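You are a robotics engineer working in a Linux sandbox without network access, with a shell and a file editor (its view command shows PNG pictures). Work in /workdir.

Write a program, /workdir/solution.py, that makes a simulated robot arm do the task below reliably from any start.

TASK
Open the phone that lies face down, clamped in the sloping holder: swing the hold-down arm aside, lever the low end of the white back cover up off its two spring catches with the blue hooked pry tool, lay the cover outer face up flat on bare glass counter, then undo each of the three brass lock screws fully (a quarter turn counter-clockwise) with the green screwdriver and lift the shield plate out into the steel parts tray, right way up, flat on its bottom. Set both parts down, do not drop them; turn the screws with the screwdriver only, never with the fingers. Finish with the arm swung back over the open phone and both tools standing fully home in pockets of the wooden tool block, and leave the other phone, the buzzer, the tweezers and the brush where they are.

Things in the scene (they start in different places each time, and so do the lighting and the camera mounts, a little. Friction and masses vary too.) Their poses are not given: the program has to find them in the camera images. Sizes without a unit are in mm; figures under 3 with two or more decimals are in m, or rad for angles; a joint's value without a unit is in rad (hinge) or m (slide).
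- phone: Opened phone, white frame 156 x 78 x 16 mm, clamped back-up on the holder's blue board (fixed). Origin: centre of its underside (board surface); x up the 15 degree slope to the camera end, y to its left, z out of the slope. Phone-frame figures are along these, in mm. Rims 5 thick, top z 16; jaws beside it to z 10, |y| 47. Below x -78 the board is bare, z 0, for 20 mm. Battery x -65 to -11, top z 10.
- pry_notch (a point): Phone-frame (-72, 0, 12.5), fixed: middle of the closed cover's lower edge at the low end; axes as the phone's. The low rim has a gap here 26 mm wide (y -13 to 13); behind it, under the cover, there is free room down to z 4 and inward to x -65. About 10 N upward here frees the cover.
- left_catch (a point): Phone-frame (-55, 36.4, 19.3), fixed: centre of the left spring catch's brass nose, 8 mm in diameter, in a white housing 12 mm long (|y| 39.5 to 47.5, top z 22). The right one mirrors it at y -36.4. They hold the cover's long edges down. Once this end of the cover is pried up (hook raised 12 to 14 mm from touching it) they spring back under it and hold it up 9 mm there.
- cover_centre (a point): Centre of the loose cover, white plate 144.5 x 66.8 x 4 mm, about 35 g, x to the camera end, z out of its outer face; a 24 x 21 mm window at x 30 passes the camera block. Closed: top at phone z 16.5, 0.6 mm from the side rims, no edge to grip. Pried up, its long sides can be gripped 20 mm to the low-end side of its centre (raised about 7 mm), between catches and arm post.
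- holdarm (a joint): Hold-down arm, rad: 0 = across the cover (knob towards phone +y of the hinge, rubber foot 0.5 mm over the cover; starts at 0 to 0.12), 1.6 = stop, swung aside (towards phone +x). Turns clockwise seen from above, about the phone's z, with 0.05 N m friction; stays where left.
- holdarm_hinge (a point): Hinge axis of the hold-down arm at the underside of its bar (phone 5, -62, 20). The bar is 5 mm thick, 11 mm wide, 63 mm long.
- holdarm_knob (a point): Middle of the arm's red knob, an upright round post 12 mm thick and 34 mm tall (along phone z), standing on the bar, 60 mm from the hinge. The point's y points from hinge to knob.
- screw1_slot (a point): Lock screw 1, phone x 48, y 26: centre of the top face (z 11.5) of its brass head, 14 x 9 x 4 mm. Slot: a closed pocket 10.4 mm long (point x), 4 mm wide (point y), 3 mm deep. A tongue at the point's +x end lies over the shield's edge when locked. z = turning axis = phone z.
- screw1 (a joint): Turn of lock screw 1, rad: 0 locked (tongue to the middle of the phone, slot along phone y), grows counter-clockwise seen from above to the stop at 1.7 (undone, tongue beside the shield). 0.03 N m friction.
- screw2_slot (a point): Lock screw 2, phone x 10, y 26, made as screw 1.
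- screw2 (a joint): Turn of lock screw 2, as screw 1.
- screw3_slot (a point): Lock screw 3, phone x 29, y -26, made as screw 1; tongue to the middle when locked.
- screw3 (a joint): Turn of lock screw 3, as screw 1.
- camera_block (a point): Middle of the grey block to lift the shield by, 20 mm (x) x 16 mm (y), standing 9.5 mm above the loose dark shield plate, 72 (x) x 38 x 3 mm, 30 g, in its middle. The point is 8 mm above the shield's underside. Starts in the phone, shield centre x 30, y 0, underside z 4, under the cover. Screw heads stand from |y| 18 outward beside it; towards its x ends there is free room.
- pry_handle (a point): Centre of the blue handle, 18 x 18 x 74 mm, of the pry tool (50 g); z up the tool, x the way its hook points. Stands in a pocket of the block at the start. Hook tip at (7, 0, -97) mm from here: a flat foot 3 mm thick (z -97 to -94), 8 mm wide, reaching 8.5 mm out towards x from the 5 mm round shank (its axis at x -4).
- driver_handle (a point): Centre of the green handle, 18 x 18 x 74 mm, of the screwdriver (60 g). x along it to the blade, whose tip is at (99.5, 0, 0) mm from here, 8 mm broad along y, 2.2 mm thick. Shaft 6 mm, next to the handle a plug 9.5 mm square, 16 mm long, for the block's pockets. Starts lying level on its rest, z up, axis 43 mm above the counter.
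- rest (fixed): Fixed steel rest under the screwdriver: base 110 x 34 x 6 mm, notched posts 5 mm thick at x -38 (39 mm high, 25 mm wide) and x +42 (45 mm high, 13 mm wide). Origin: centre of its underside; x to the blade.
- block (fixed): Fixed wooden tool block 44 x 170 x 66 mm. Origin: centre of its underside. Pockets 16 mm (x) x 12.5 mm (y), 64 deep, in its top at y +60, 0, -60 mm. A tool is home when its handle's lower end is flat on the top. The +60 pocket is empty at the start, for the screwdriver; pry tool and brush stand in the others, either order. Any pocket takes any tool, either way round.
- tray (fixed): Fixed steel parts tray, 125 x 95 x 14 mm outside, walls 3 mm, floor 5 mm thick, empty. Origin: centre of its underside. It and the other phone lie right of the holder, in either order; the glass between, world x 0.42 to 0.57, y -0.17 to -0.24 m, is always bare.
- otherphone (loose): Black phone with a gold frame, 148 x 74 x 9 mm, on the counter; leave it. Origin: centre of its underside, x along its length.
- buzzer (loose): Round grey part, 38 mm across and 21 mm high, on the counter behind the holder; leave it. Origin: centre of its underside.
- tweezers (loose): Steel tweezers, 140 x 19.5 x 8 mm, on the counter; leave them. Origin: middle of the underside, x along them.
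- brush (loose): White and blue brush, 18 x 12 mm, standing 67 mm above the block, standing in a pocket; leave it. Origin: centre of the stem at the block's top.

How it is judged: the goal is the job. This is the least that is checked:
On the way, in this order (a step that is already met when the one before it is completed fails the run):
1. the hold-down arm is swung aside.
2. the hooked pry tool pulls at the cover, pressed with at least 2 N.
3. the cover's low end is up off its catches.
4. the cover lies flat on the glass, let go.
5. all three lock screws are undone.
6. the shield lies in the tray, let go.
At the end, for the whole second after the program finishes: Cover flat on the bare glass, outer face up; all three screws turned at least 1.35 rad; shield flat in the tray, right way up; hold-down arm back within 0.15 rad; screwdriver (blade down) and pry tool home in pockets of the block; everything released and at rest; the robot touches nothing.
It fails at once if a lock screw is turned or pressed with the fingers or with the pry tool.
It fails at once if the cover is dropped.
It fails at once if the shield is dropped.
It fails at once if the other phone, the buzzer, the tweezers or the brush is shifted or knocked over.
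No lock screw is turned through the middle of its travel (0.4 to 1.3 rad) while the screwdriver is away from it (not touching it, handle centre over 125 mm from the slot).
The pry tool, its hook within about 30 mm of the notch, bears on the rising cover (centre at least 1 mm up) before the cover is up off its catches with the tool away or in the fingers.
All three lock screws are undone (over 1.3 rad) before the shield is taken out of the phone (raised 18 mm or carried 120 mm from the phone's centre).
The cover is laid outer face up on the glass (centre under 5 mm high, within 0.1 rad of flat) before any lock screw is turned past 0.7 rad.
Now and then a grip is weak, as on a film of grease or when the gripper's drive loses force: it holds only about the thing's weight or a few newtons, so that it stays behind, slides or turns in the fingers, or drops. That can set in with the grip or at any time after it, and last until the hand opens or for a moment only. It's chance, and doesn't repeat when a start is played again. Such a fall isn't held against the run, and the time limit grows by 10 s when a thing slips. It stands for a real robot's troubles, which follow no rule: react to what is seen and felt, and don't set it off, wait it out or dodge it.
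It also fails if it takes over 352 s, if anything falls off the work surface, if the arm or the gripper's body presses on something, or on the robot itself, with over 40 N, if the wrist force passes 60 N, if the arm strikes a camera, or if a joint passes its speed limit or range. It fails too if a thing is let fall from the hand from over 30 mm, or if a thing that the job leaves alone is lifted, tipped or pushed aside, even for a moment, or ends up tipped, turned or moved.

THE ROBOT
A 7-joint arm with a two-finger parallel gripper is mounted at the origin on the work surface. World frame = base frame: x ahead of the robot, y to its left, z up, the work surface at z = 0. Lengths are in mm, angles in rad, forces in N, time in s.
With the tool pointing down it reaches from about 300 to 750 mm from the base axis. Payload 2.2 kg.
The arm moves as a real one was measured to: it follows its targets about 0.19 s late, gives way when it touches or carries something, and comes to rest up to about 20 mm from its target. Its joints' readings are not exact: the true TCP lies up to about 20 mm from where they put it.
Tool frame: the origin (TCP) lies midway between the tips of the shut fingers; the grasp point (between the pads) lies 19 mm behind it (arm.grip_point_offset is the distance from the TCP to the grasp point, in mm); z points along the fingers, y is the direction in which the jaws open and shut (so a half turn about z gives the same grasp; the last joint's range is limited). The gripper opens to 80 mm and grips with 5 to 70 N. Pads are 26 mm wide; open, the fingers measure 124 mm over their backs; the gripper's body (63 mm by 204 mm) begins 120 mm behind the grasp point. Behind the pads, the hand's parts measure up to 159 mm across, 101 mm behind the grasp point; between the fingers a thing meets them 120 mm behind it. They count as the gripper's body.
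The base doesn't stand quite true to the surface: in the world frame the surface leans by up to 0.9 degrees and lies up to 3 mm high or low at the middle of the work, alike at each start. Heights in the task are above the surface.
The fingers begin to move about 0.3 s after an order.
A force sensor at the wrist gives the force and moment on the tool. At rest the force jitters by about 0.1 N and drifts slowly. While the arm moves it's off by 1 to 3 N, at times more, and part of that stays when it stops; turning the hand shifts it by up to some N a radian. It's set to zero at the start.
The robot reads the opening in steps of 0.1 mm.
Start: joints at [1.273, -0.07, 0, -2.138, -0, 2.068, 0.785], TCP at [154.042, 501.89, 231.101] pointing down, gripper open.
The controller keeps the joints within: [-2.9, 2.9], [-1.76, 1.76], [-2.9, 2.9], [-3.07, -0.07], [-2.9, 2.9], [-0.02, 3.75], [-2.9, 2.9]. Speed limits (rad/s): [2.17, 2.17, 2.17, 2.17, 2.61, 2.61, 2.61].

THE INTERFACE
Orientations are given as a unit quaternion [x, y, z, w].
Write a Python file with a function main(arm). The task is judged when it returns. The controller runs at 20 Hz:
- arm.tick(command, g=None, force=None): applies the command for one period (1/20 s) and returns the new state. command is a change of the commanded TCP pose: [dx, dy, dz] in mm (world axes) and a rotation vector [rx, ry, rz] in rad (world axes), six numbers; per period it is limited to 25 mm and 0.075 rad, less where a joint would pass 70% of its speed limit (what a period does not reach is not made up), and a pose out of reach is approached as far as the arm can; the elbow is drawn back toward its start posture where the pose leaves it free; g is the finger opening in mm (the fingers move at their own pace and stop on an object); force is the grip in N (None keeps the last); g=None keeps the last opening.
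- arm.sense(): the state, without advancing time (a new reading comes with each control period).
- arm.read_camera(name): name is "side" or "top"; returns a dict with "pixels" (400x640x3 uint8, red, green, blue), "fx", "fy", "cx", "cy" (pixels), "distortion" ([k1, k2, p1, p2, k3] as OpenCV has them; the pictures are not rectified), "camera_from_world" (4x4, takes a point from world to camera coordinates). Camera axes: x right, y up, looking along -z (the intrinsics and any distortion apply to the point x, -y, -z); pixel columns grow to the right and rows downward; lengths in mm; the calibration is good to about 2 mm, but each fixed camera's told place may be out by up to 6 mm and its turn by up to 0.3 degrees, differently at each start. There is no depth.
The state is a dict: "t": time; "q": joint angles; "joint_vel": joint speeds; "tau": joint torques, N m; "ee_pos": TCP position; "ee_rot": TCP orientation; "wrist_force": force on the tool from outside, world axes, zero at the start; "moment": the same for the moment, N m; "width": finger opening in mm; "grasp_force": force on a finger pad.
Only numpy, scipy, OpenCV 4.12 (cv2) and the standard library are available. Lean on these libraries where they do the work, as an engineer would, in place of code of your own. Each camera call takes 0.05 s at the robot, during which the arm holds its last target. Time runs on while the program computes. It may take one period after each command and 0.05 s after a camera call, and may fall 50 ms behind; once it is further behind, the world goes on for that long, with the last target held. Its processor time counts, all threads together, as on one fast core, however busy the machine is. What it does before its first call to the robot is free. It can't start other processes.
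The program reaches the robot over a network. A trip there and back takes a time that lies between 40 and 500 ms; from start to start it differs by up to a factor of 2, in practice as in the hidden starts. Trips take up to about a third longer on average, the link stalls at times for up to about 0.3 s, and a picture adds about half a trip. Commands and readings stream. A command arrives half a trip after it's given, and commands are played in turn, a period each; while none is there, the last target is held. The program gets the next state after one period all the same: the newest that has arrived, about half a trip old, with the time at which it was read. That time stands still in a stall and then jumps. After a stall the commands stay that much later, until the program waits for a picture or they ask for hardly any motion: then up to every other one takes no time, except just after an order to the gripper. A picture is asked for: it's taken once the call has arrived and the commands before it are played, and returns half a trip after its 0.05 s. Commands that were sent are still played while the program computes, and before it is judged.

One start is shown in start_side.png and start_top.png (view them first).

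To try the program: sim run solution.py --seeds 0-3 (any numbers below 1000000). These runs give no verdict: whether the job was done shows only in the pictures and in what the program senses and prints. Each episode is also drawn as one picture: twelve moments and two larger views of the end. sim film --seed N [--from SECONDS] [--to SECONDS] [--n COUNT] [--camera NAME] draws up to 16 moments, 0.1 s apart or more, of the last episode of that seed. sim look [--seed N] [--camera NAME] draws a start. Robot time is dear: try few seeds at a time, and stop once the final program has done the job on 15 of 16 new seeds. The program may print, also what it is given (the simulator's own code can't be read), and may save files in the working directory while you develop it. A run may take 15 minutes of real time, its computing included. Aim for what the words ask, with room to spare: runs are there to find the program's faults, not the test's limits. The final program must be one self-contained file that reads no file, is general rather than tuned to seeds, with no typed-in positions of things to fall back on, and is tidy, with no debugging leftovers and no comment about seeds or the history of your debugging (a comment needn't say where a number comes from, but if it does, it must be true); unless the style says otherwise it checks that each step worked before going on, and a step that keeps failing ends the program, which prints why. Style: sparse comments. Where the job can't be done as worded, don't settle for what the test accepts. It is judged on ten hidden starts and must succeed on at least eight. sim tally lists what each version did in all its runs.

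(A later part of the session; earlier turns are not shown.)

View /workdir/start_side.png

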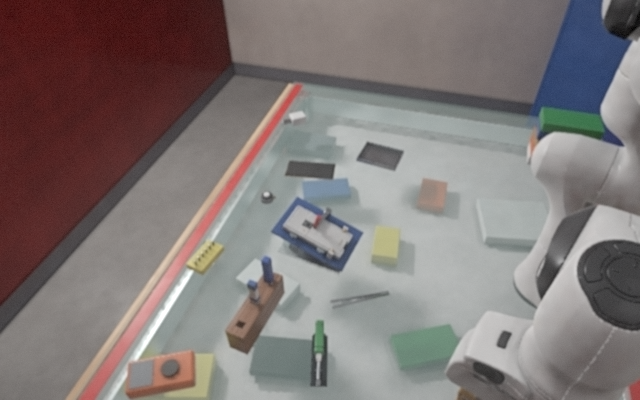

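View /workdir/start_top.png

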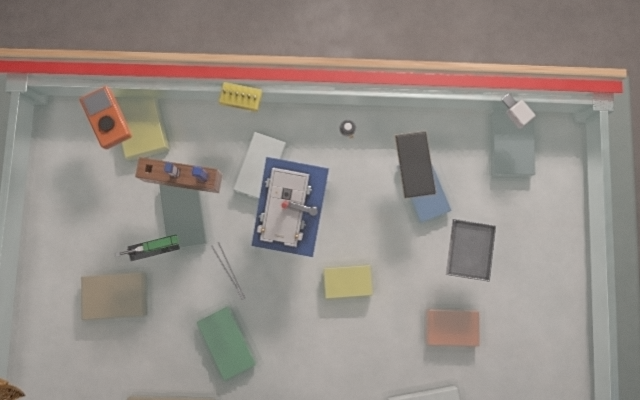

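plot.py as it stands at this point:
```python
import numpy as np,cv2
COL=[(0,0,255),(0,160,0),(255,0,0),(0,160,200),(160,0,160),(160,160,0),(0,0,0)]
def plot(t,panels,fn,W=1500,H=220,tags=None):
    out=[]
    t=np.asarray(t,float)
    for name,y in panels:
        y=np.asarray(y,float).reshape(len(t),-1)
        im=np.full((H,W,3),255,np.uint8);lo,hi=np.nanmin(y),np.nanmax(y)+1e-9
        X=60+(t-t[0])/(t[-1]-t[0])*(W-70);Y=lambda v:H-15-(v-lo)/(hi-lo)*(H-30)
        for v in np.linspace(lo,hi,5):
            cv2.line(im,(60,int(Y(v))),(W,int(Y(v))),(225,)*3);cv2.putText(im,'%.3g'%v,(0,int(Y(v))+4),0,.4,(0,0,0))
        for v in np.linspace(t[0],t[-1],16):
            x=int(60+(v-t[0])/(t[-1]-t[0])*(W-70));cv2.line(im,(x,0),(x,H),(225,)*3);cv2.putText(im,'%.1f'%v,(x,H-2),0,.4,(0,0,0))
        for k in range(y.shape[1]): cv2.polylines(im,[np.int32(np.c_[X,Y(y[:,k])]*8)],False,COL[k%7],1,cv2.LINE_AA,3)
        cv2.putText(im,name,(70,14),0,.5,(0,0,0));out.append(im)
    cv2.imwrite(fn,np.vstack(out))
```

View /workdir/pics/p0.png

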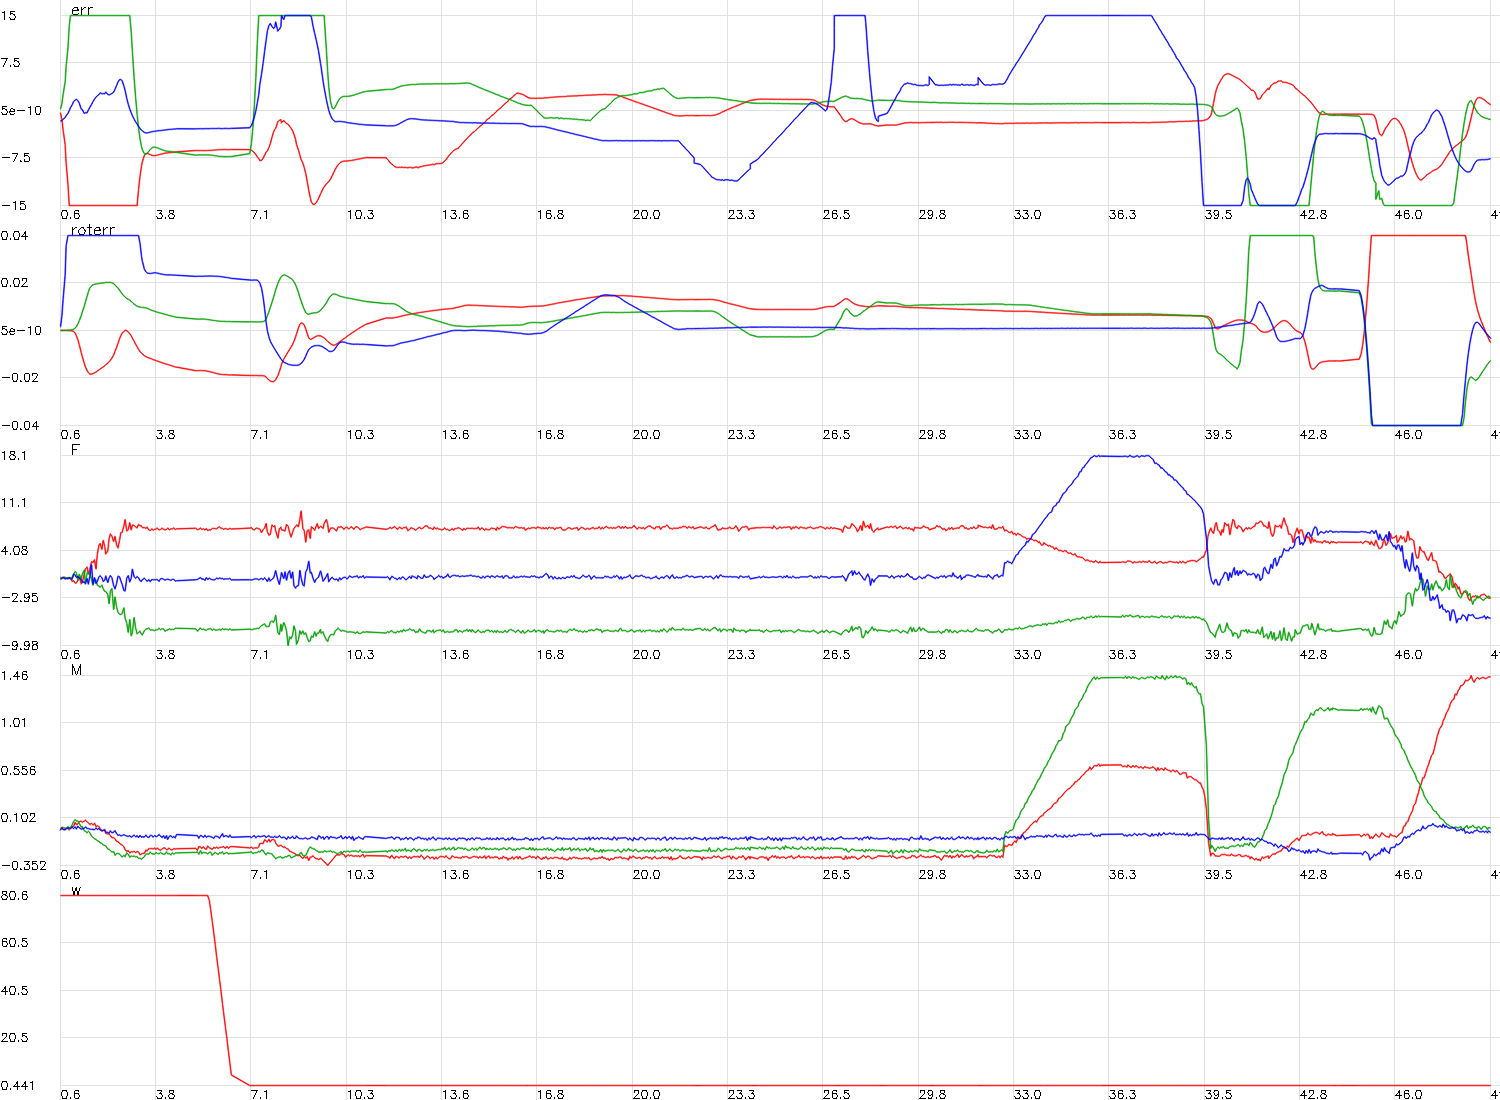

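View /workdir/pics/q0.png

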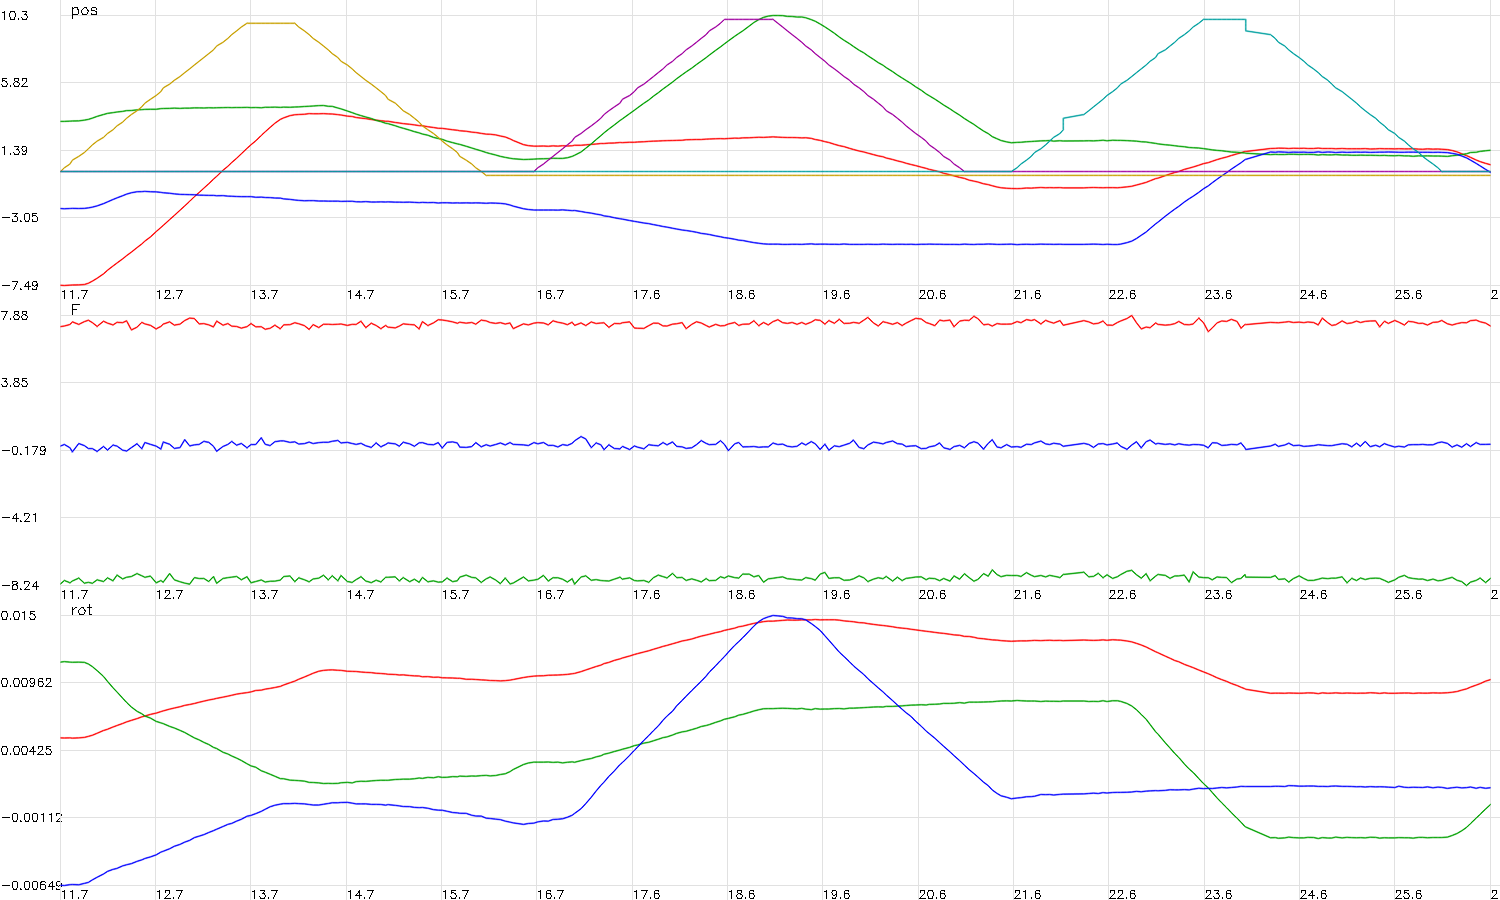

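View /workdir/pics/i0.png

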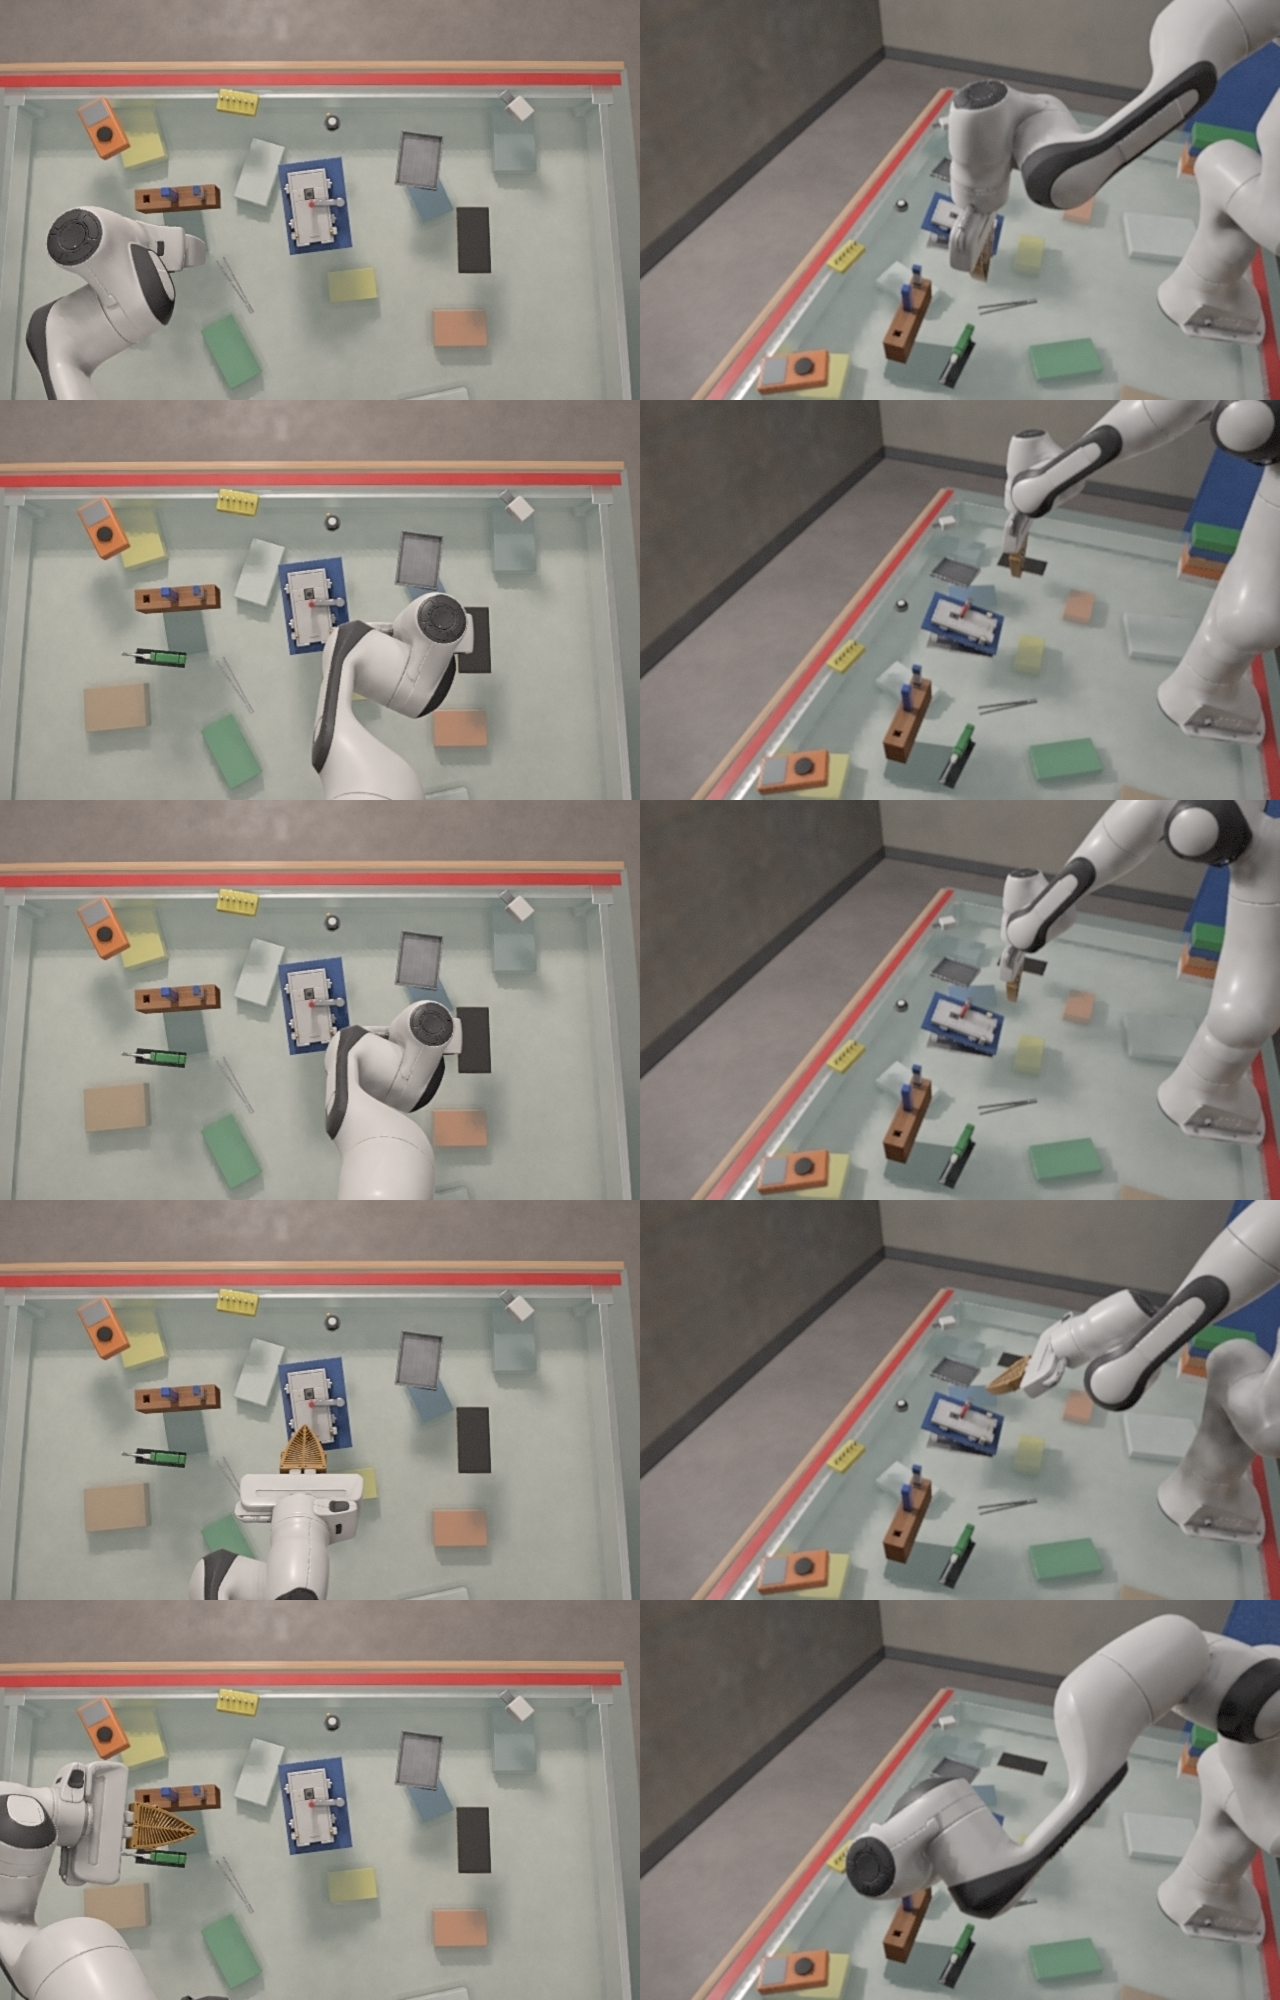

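```bash
cd /workdir; cat > kin.py <<'E'
import numpy as np
from scipy.spatial.transform import Rotation as Ro
np.set_printoptions(precision=3,suppress=True,linewidth=170)
A=[0,0,0,82.5,-82.5,0,88];Dd=[333,0,316,0,384,0,0];AL=np.array([0,-1,1,1,-1,1,1])*np.pi/2
TOOL=np.eye(4);TOOL[:3,:3]=Ro.from_euler('z',-np.pi/4).as_matrix();TOOL[2,3]=312.3
def fk(q,L=312.3):
    T=np.eye(4);Z=[];O=[]
    for i in range(7):
        c,s,ca,sa=np.cos(q[i]),np.sin(q[i]),np.cos(AL[i]),np.sin(AL[i])
        T=T@np.array([[c,-s,0,A[i]],[s*ca,c*ca,-sa,-Dd[i]*sa],[s*sa,c*sa,ca,Dd[i]*ca],[0,0,0,1]])
        Z.append(T[:3,2]);O.append(T[:3,3])
    t=TOOL.copy();t[2,3]=L
    T=T@t;Z=np.array(Z);O=np.array(O)
    return T,np.vstack([np.cross(Z,T[:3,3]-O).T,Z.T])
def ik(p,R,q,it=30,q3=0):
    q=np.array(q,float);q[2]=q3;idx=[0,1,3,4,5,6]
    for i in range(it):
        T,J=fk(q);e=np.r_[p-T[:3,3],Ro.from_matrix(R@T[:3,:3].T).as_rotvec()]
        d=np.linalg.solve(J[:,idx],e);q[idx]+=d/max(1,np.abs(d).max()/.3)
        if np.abs(d).max()<1e-7:break
    return q
E
cat > a2.py <<'E'
import pickle,glob
from kin import *
from plot import plot
f=sorted(glob.glob('d/exp1*'))[0]
log,pics=pickle.load(open(f,'rb'))
G=lambda k:np.array([l[k] for l in log])
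t=G('t');q=G('q')
qc=np.array([ik(l['cp'],Ro.from_quat(l['cq']).as_matrix(),l['q']) for l in log])
plot(t,[('q3',q[:,2]),('q-qc',np.clip(q-qc,-.04,.04)),('vel',np.clip(G('joint_vel'),-.05,.05)),('dt',np.r_[0,np.diff(t)].clip(0,.4))],'pics/p0.png',H=300)
print(np.c_[t,q,G('joint_vel')][:70:2])
print(np.c_[t,q[:,2]][:330:10].T)
E
python3 a2.py
```

View /workdir/pics/p0.png

```text
[[ 0.583  1.273 -0.066 -0.    -2.138 -0.     2.068  0.785 -0.    -0.    -0.    -0.    -0.    -0.    -0.   ]
 [ 0.675  1.273 -0.066 -0.    -2.138 -0.     2.068  0.785 -0.     0.001  0.001  0.    -0.     0.    -0.001]
 [ 0.775  1.273 -0.066  0.    -2.138 -0.     2.068  0.785  0.    -0.     0.    -0.    -0.     0.    -0.   ]
 [ 0.883  1.273 -0.066  0.    -2.138 -0.     2.068  0.785  0.     0.    -0.     0.     0.    -0.    -0.   ]
 [ 0.983  1.273 -0.066 -0.    -2.138 -0.     2.068  0.785 -0.001  0.    -0.015 -0.001  0.001  0.    -0.001]
 [ 1.083  1.271 -0.066 -0.004 -2.139  0.     2.068  0.786 -0.036  0.    -0.05  -0.022  0.     0.     0.04 ]
 [ 1.175  1.266 -0.066 -0.01  -2.142  0.     2.068  0.793 -0.081 -0.001 -0.079 -0.045  0.001  0.001  0.102]
 [ 1.292  1.254 -0.067 -0.021 -2.149 -0.     2.068  0.808 -0.13  -0.024 -0.108 -0.084  0.     0.     0.154]
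 [ 1.392  1.239 -0.072 -0.032 -2.159 -0.     2.068  0.825 -0.163 -0.072 -0.125 -0.123 -0.     0.     0.193]
 [ 1.492  1.221 -0.081 -0.046 -2.173 -0.     2.068  0.846 -0.191 -0.113 -0.137 -0.154  0.    -0.     0.226]
 [ 1.583  1.203 -0.093 -0.058 -2.188 -0.     2.069  0.868 -0.215 -0.137 -0.146 -0.174 -0.016  0.021  0.254]
 [ 1.692  1.178 -0.108 -0.075 -2.208 -0.003  2.072  0.897 -0.242 -0.14  -0.154 -0.183 -0.035  0.045  0.281]
 [ 1.792  1.153 -0.122 -0.09  -2.226 -0.007  2.077  0.926 -0.265 -0.128 -0.16  -0.176 -0.041  0.056  0.296]
 [ 1.892  1.125 -0.133 -0.107 -2.242 -0.011  2.083  0.956 -0.286 -0.105 -0.163 -0.157 -0.043  0.06   0.302]
 [ 1.992  1.096 -0.142 -0.123 -2.257 -0.016  2.089  0.986 -0.303 -0.077 -0.165 -0.129 -0.042  0.061  0.305]
 [ 2.092  1.065 -0.148 -0.14  -2.268 -0.02   2.095  1.017 -0.315 -0.044 -0.163 -0.094 -0.038  0.059  0.304]
 [ 2.192  1.033 -0.151 -0.156 -2.276 -0.023  2.101  1.047 -0.322 -0.012 -0.158 -0.059 -0.032  0.058  0.3  ]
 [ 2.283  1.003 -0.151 -0.17  -2.28  -0.026  2.106  1.074 -0.323  0.002 -0.153 -0.037 -0.025  0.054  0.293]
 [ 2.392  0.968 -0.151 -0.186 -2.283 -0.028  2.112  1.105 -0.318  0.001 -0.141 -0.018 -0.016  0.045  0.283]
 [ 2.492  0.937 -0.151 -0.199 -2.284 -0.029  2.116  1.133 -0.31   0.001 -0.13  -0.003 -0.006  0.037  0.271]
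 [ 2.592  0.907 -0.15  -0.212 -2.284 -0.03   2.12   1.159 -0.297  0.02  -0.114  0.     0.     0.055  0.256]
 [ 2.683  0.88  -0.147 -0.221 -2.284 -0.03   2.126  1.182 -0.282  0.048 -0.097 -0.     0.     0.072  0.241]
 [ 2.783  0.853 -0.141 -0.23  -2.284 -0.03   2.134  1.205 -0.262  0.073 -0.076  0.004 -0.     0.078  0.223]
 [ 2.892  0.826 -0.132 -0.237 -2.281 -0.03   2.141  1.228 -0.236  0.102 -0.051  0.054 -0.     0.046  0.199]
 [ 2.992  0.803 -0.121 -0.241 -2.274 -0.03   2.144  1.246 -0.211  0.115 -0.026  0.09   0.     0.022  0.171]
 [ 3.092  0.784 -0.109 -0.242 -2.264 -0.03   2.146  1.262 -0.184  0.111 -0.     0.099  0.     0.007  0.138]
 [ 3.192  0.768 -0.099 -0.242 -2.255 -0.03   2.146  1.274 -0.135  0.095  0.     0.086  0.     0.     0.096]
 [ 3.292  0.757 -0.091 -0.242 -2.247 -0.03   2.146  1.281 -0.083  0.067  0.     0.058 -0.001  0.001  0.048]
 [ 3.367  0.752 -0.087 -0.242 -2.244 -0.03   2.146  1.283 -0.046  0.042  0.002  0.038  0.001 -0.     0.023]
 [ 3.492  0.746 -0.084 -0.238 -2.241 -0.03   2.146  1.286 -0.057  0.012  0.06   0.009  0.    -0.001  0.019]
 [ 3.592  0.74  -0.083 -0.231 -2.24  -0.03   2.146  1.287 -0.066  0.001  0.081  0.001  0.    -0.     0.016]
 [ 3.692  0.733 -0.083 -0.223 -2.24  -0.03   2.146  1.289 -0.07  -0.001  0.08   0.001  0.     0.     0.007]
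 [ 3.783  0.727 -0.083 -0.216 -2.24  -0.03   2.146  1.289 -0.072 -0.     0.073 -0.     0.     0.     0.   ]
 [ 3.875  0.72  -0.083 -0.209 -2.24  -0.03   2.146  1.289 -0.072  0.     0.07   0.001  0.    -0.    -0.   ]
 [ 3.983  0.712 -0.083 -0.202 -2.24  -0.03   2.146  1.289 -0.071  0.001  0.067 -0.001 -0.    -0.    -0.   ]]
[[ 0.583  1.083  1.583  2.092  2.592  3.092  3.592  4.092  5.183  5.7    6.2    7.283  7.783  8.275  8.775  9.283  9.775 10.283 10.783 11.917 12.408 12.917 13.417
  13.908 14.417 14.917 15.417 15.908 16.4   16.917 17.4   17.917 18.417]
 [-0.    -0.004 -0.058 -0.14  -0.212 -0.242 -0.231 -0.195 -0.149 -0.14  -0.12  -0.1   -0.107 -0.199 -0.318 -0.384 -0.379 -0.318 -0.267 -0.217 -0.186 -0.157 -0.132
  -0.112 -0.096 -0.083 -0.073 -0.065 -0.058 -0.051 -0.044 -0.038 -0.033]]
```

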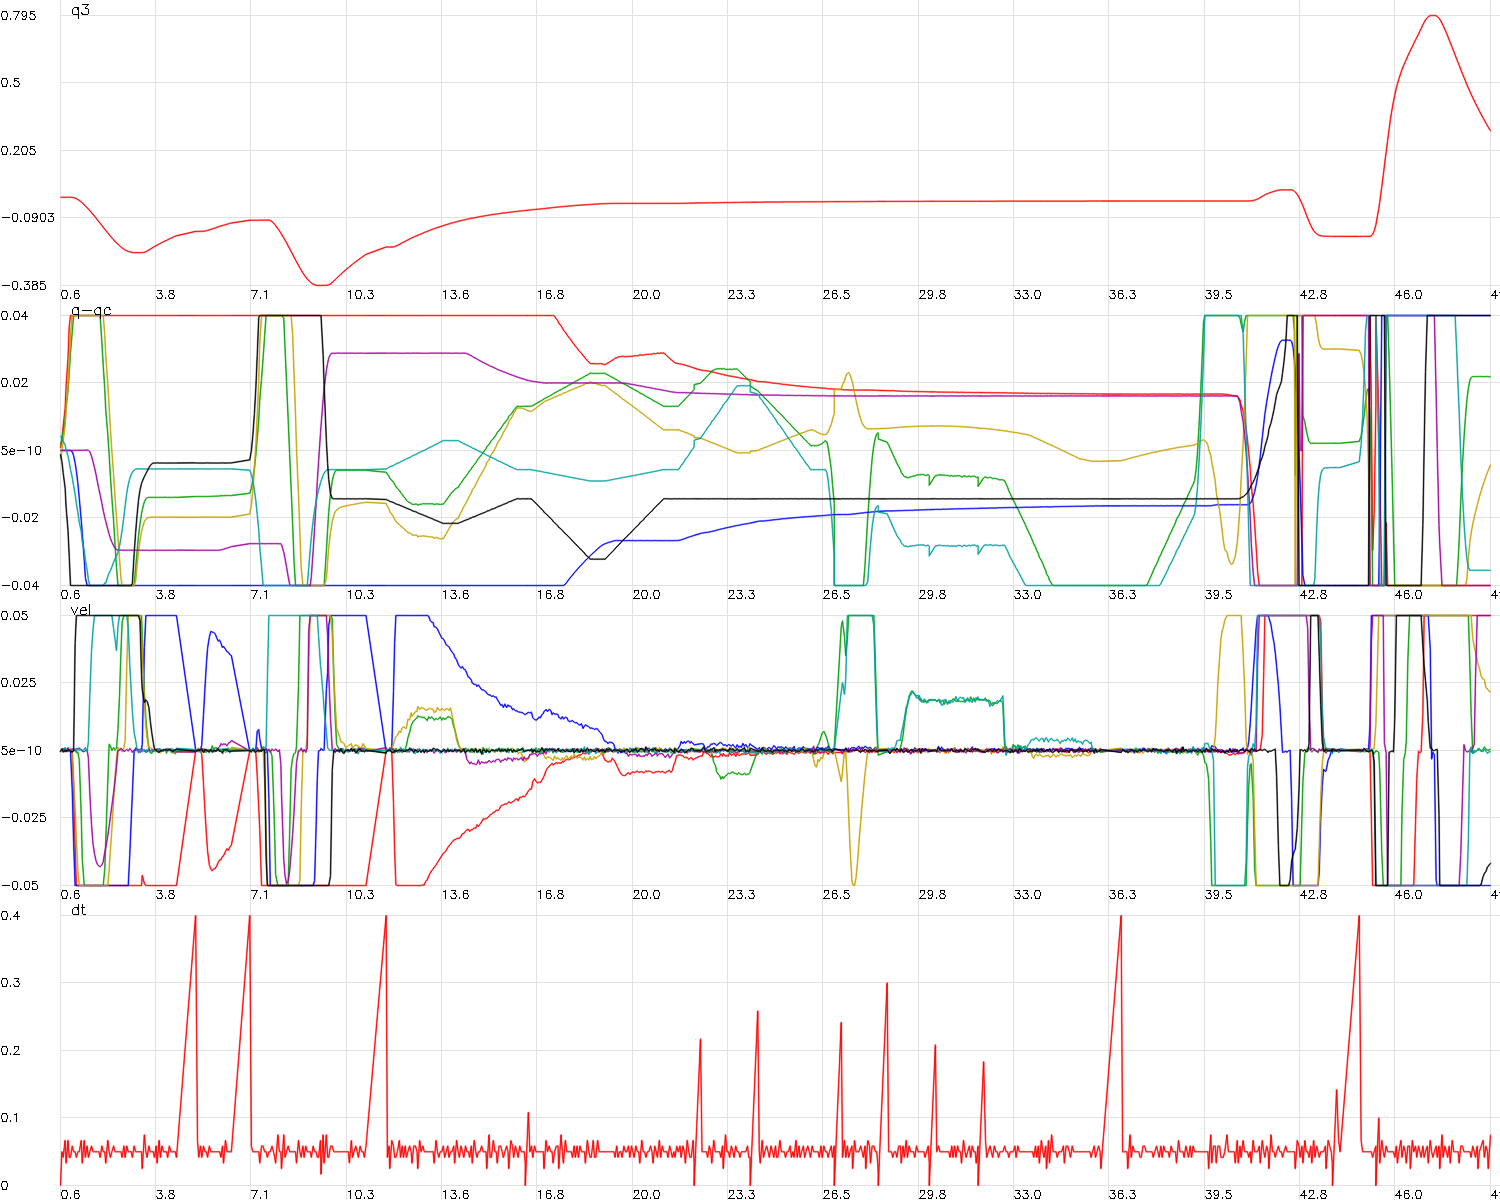

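```bash
cd /workdir; cat > a3.py <<'E'
import pickle,glob
from kin import *
from plot import plot
f=sorted(glob.glob('d/exp1*'))[0]
log,pics=pickle.load(open(f,'rb'))
G=lambda k:np.array([l[k] for l in log])
t=G('t');q=G('q');tau=G('tau')
m=(t>11.7)&(t<26.5)
plot(t[m],[('tau%d'%i,tau[m,i]) for i in range(7)]+[('v',G('joint_vel')[m].clip(-.02,.02))],'pics/p0.png',H=150)
E
python3 a3.py
```

View /workdir/pics/p0.png

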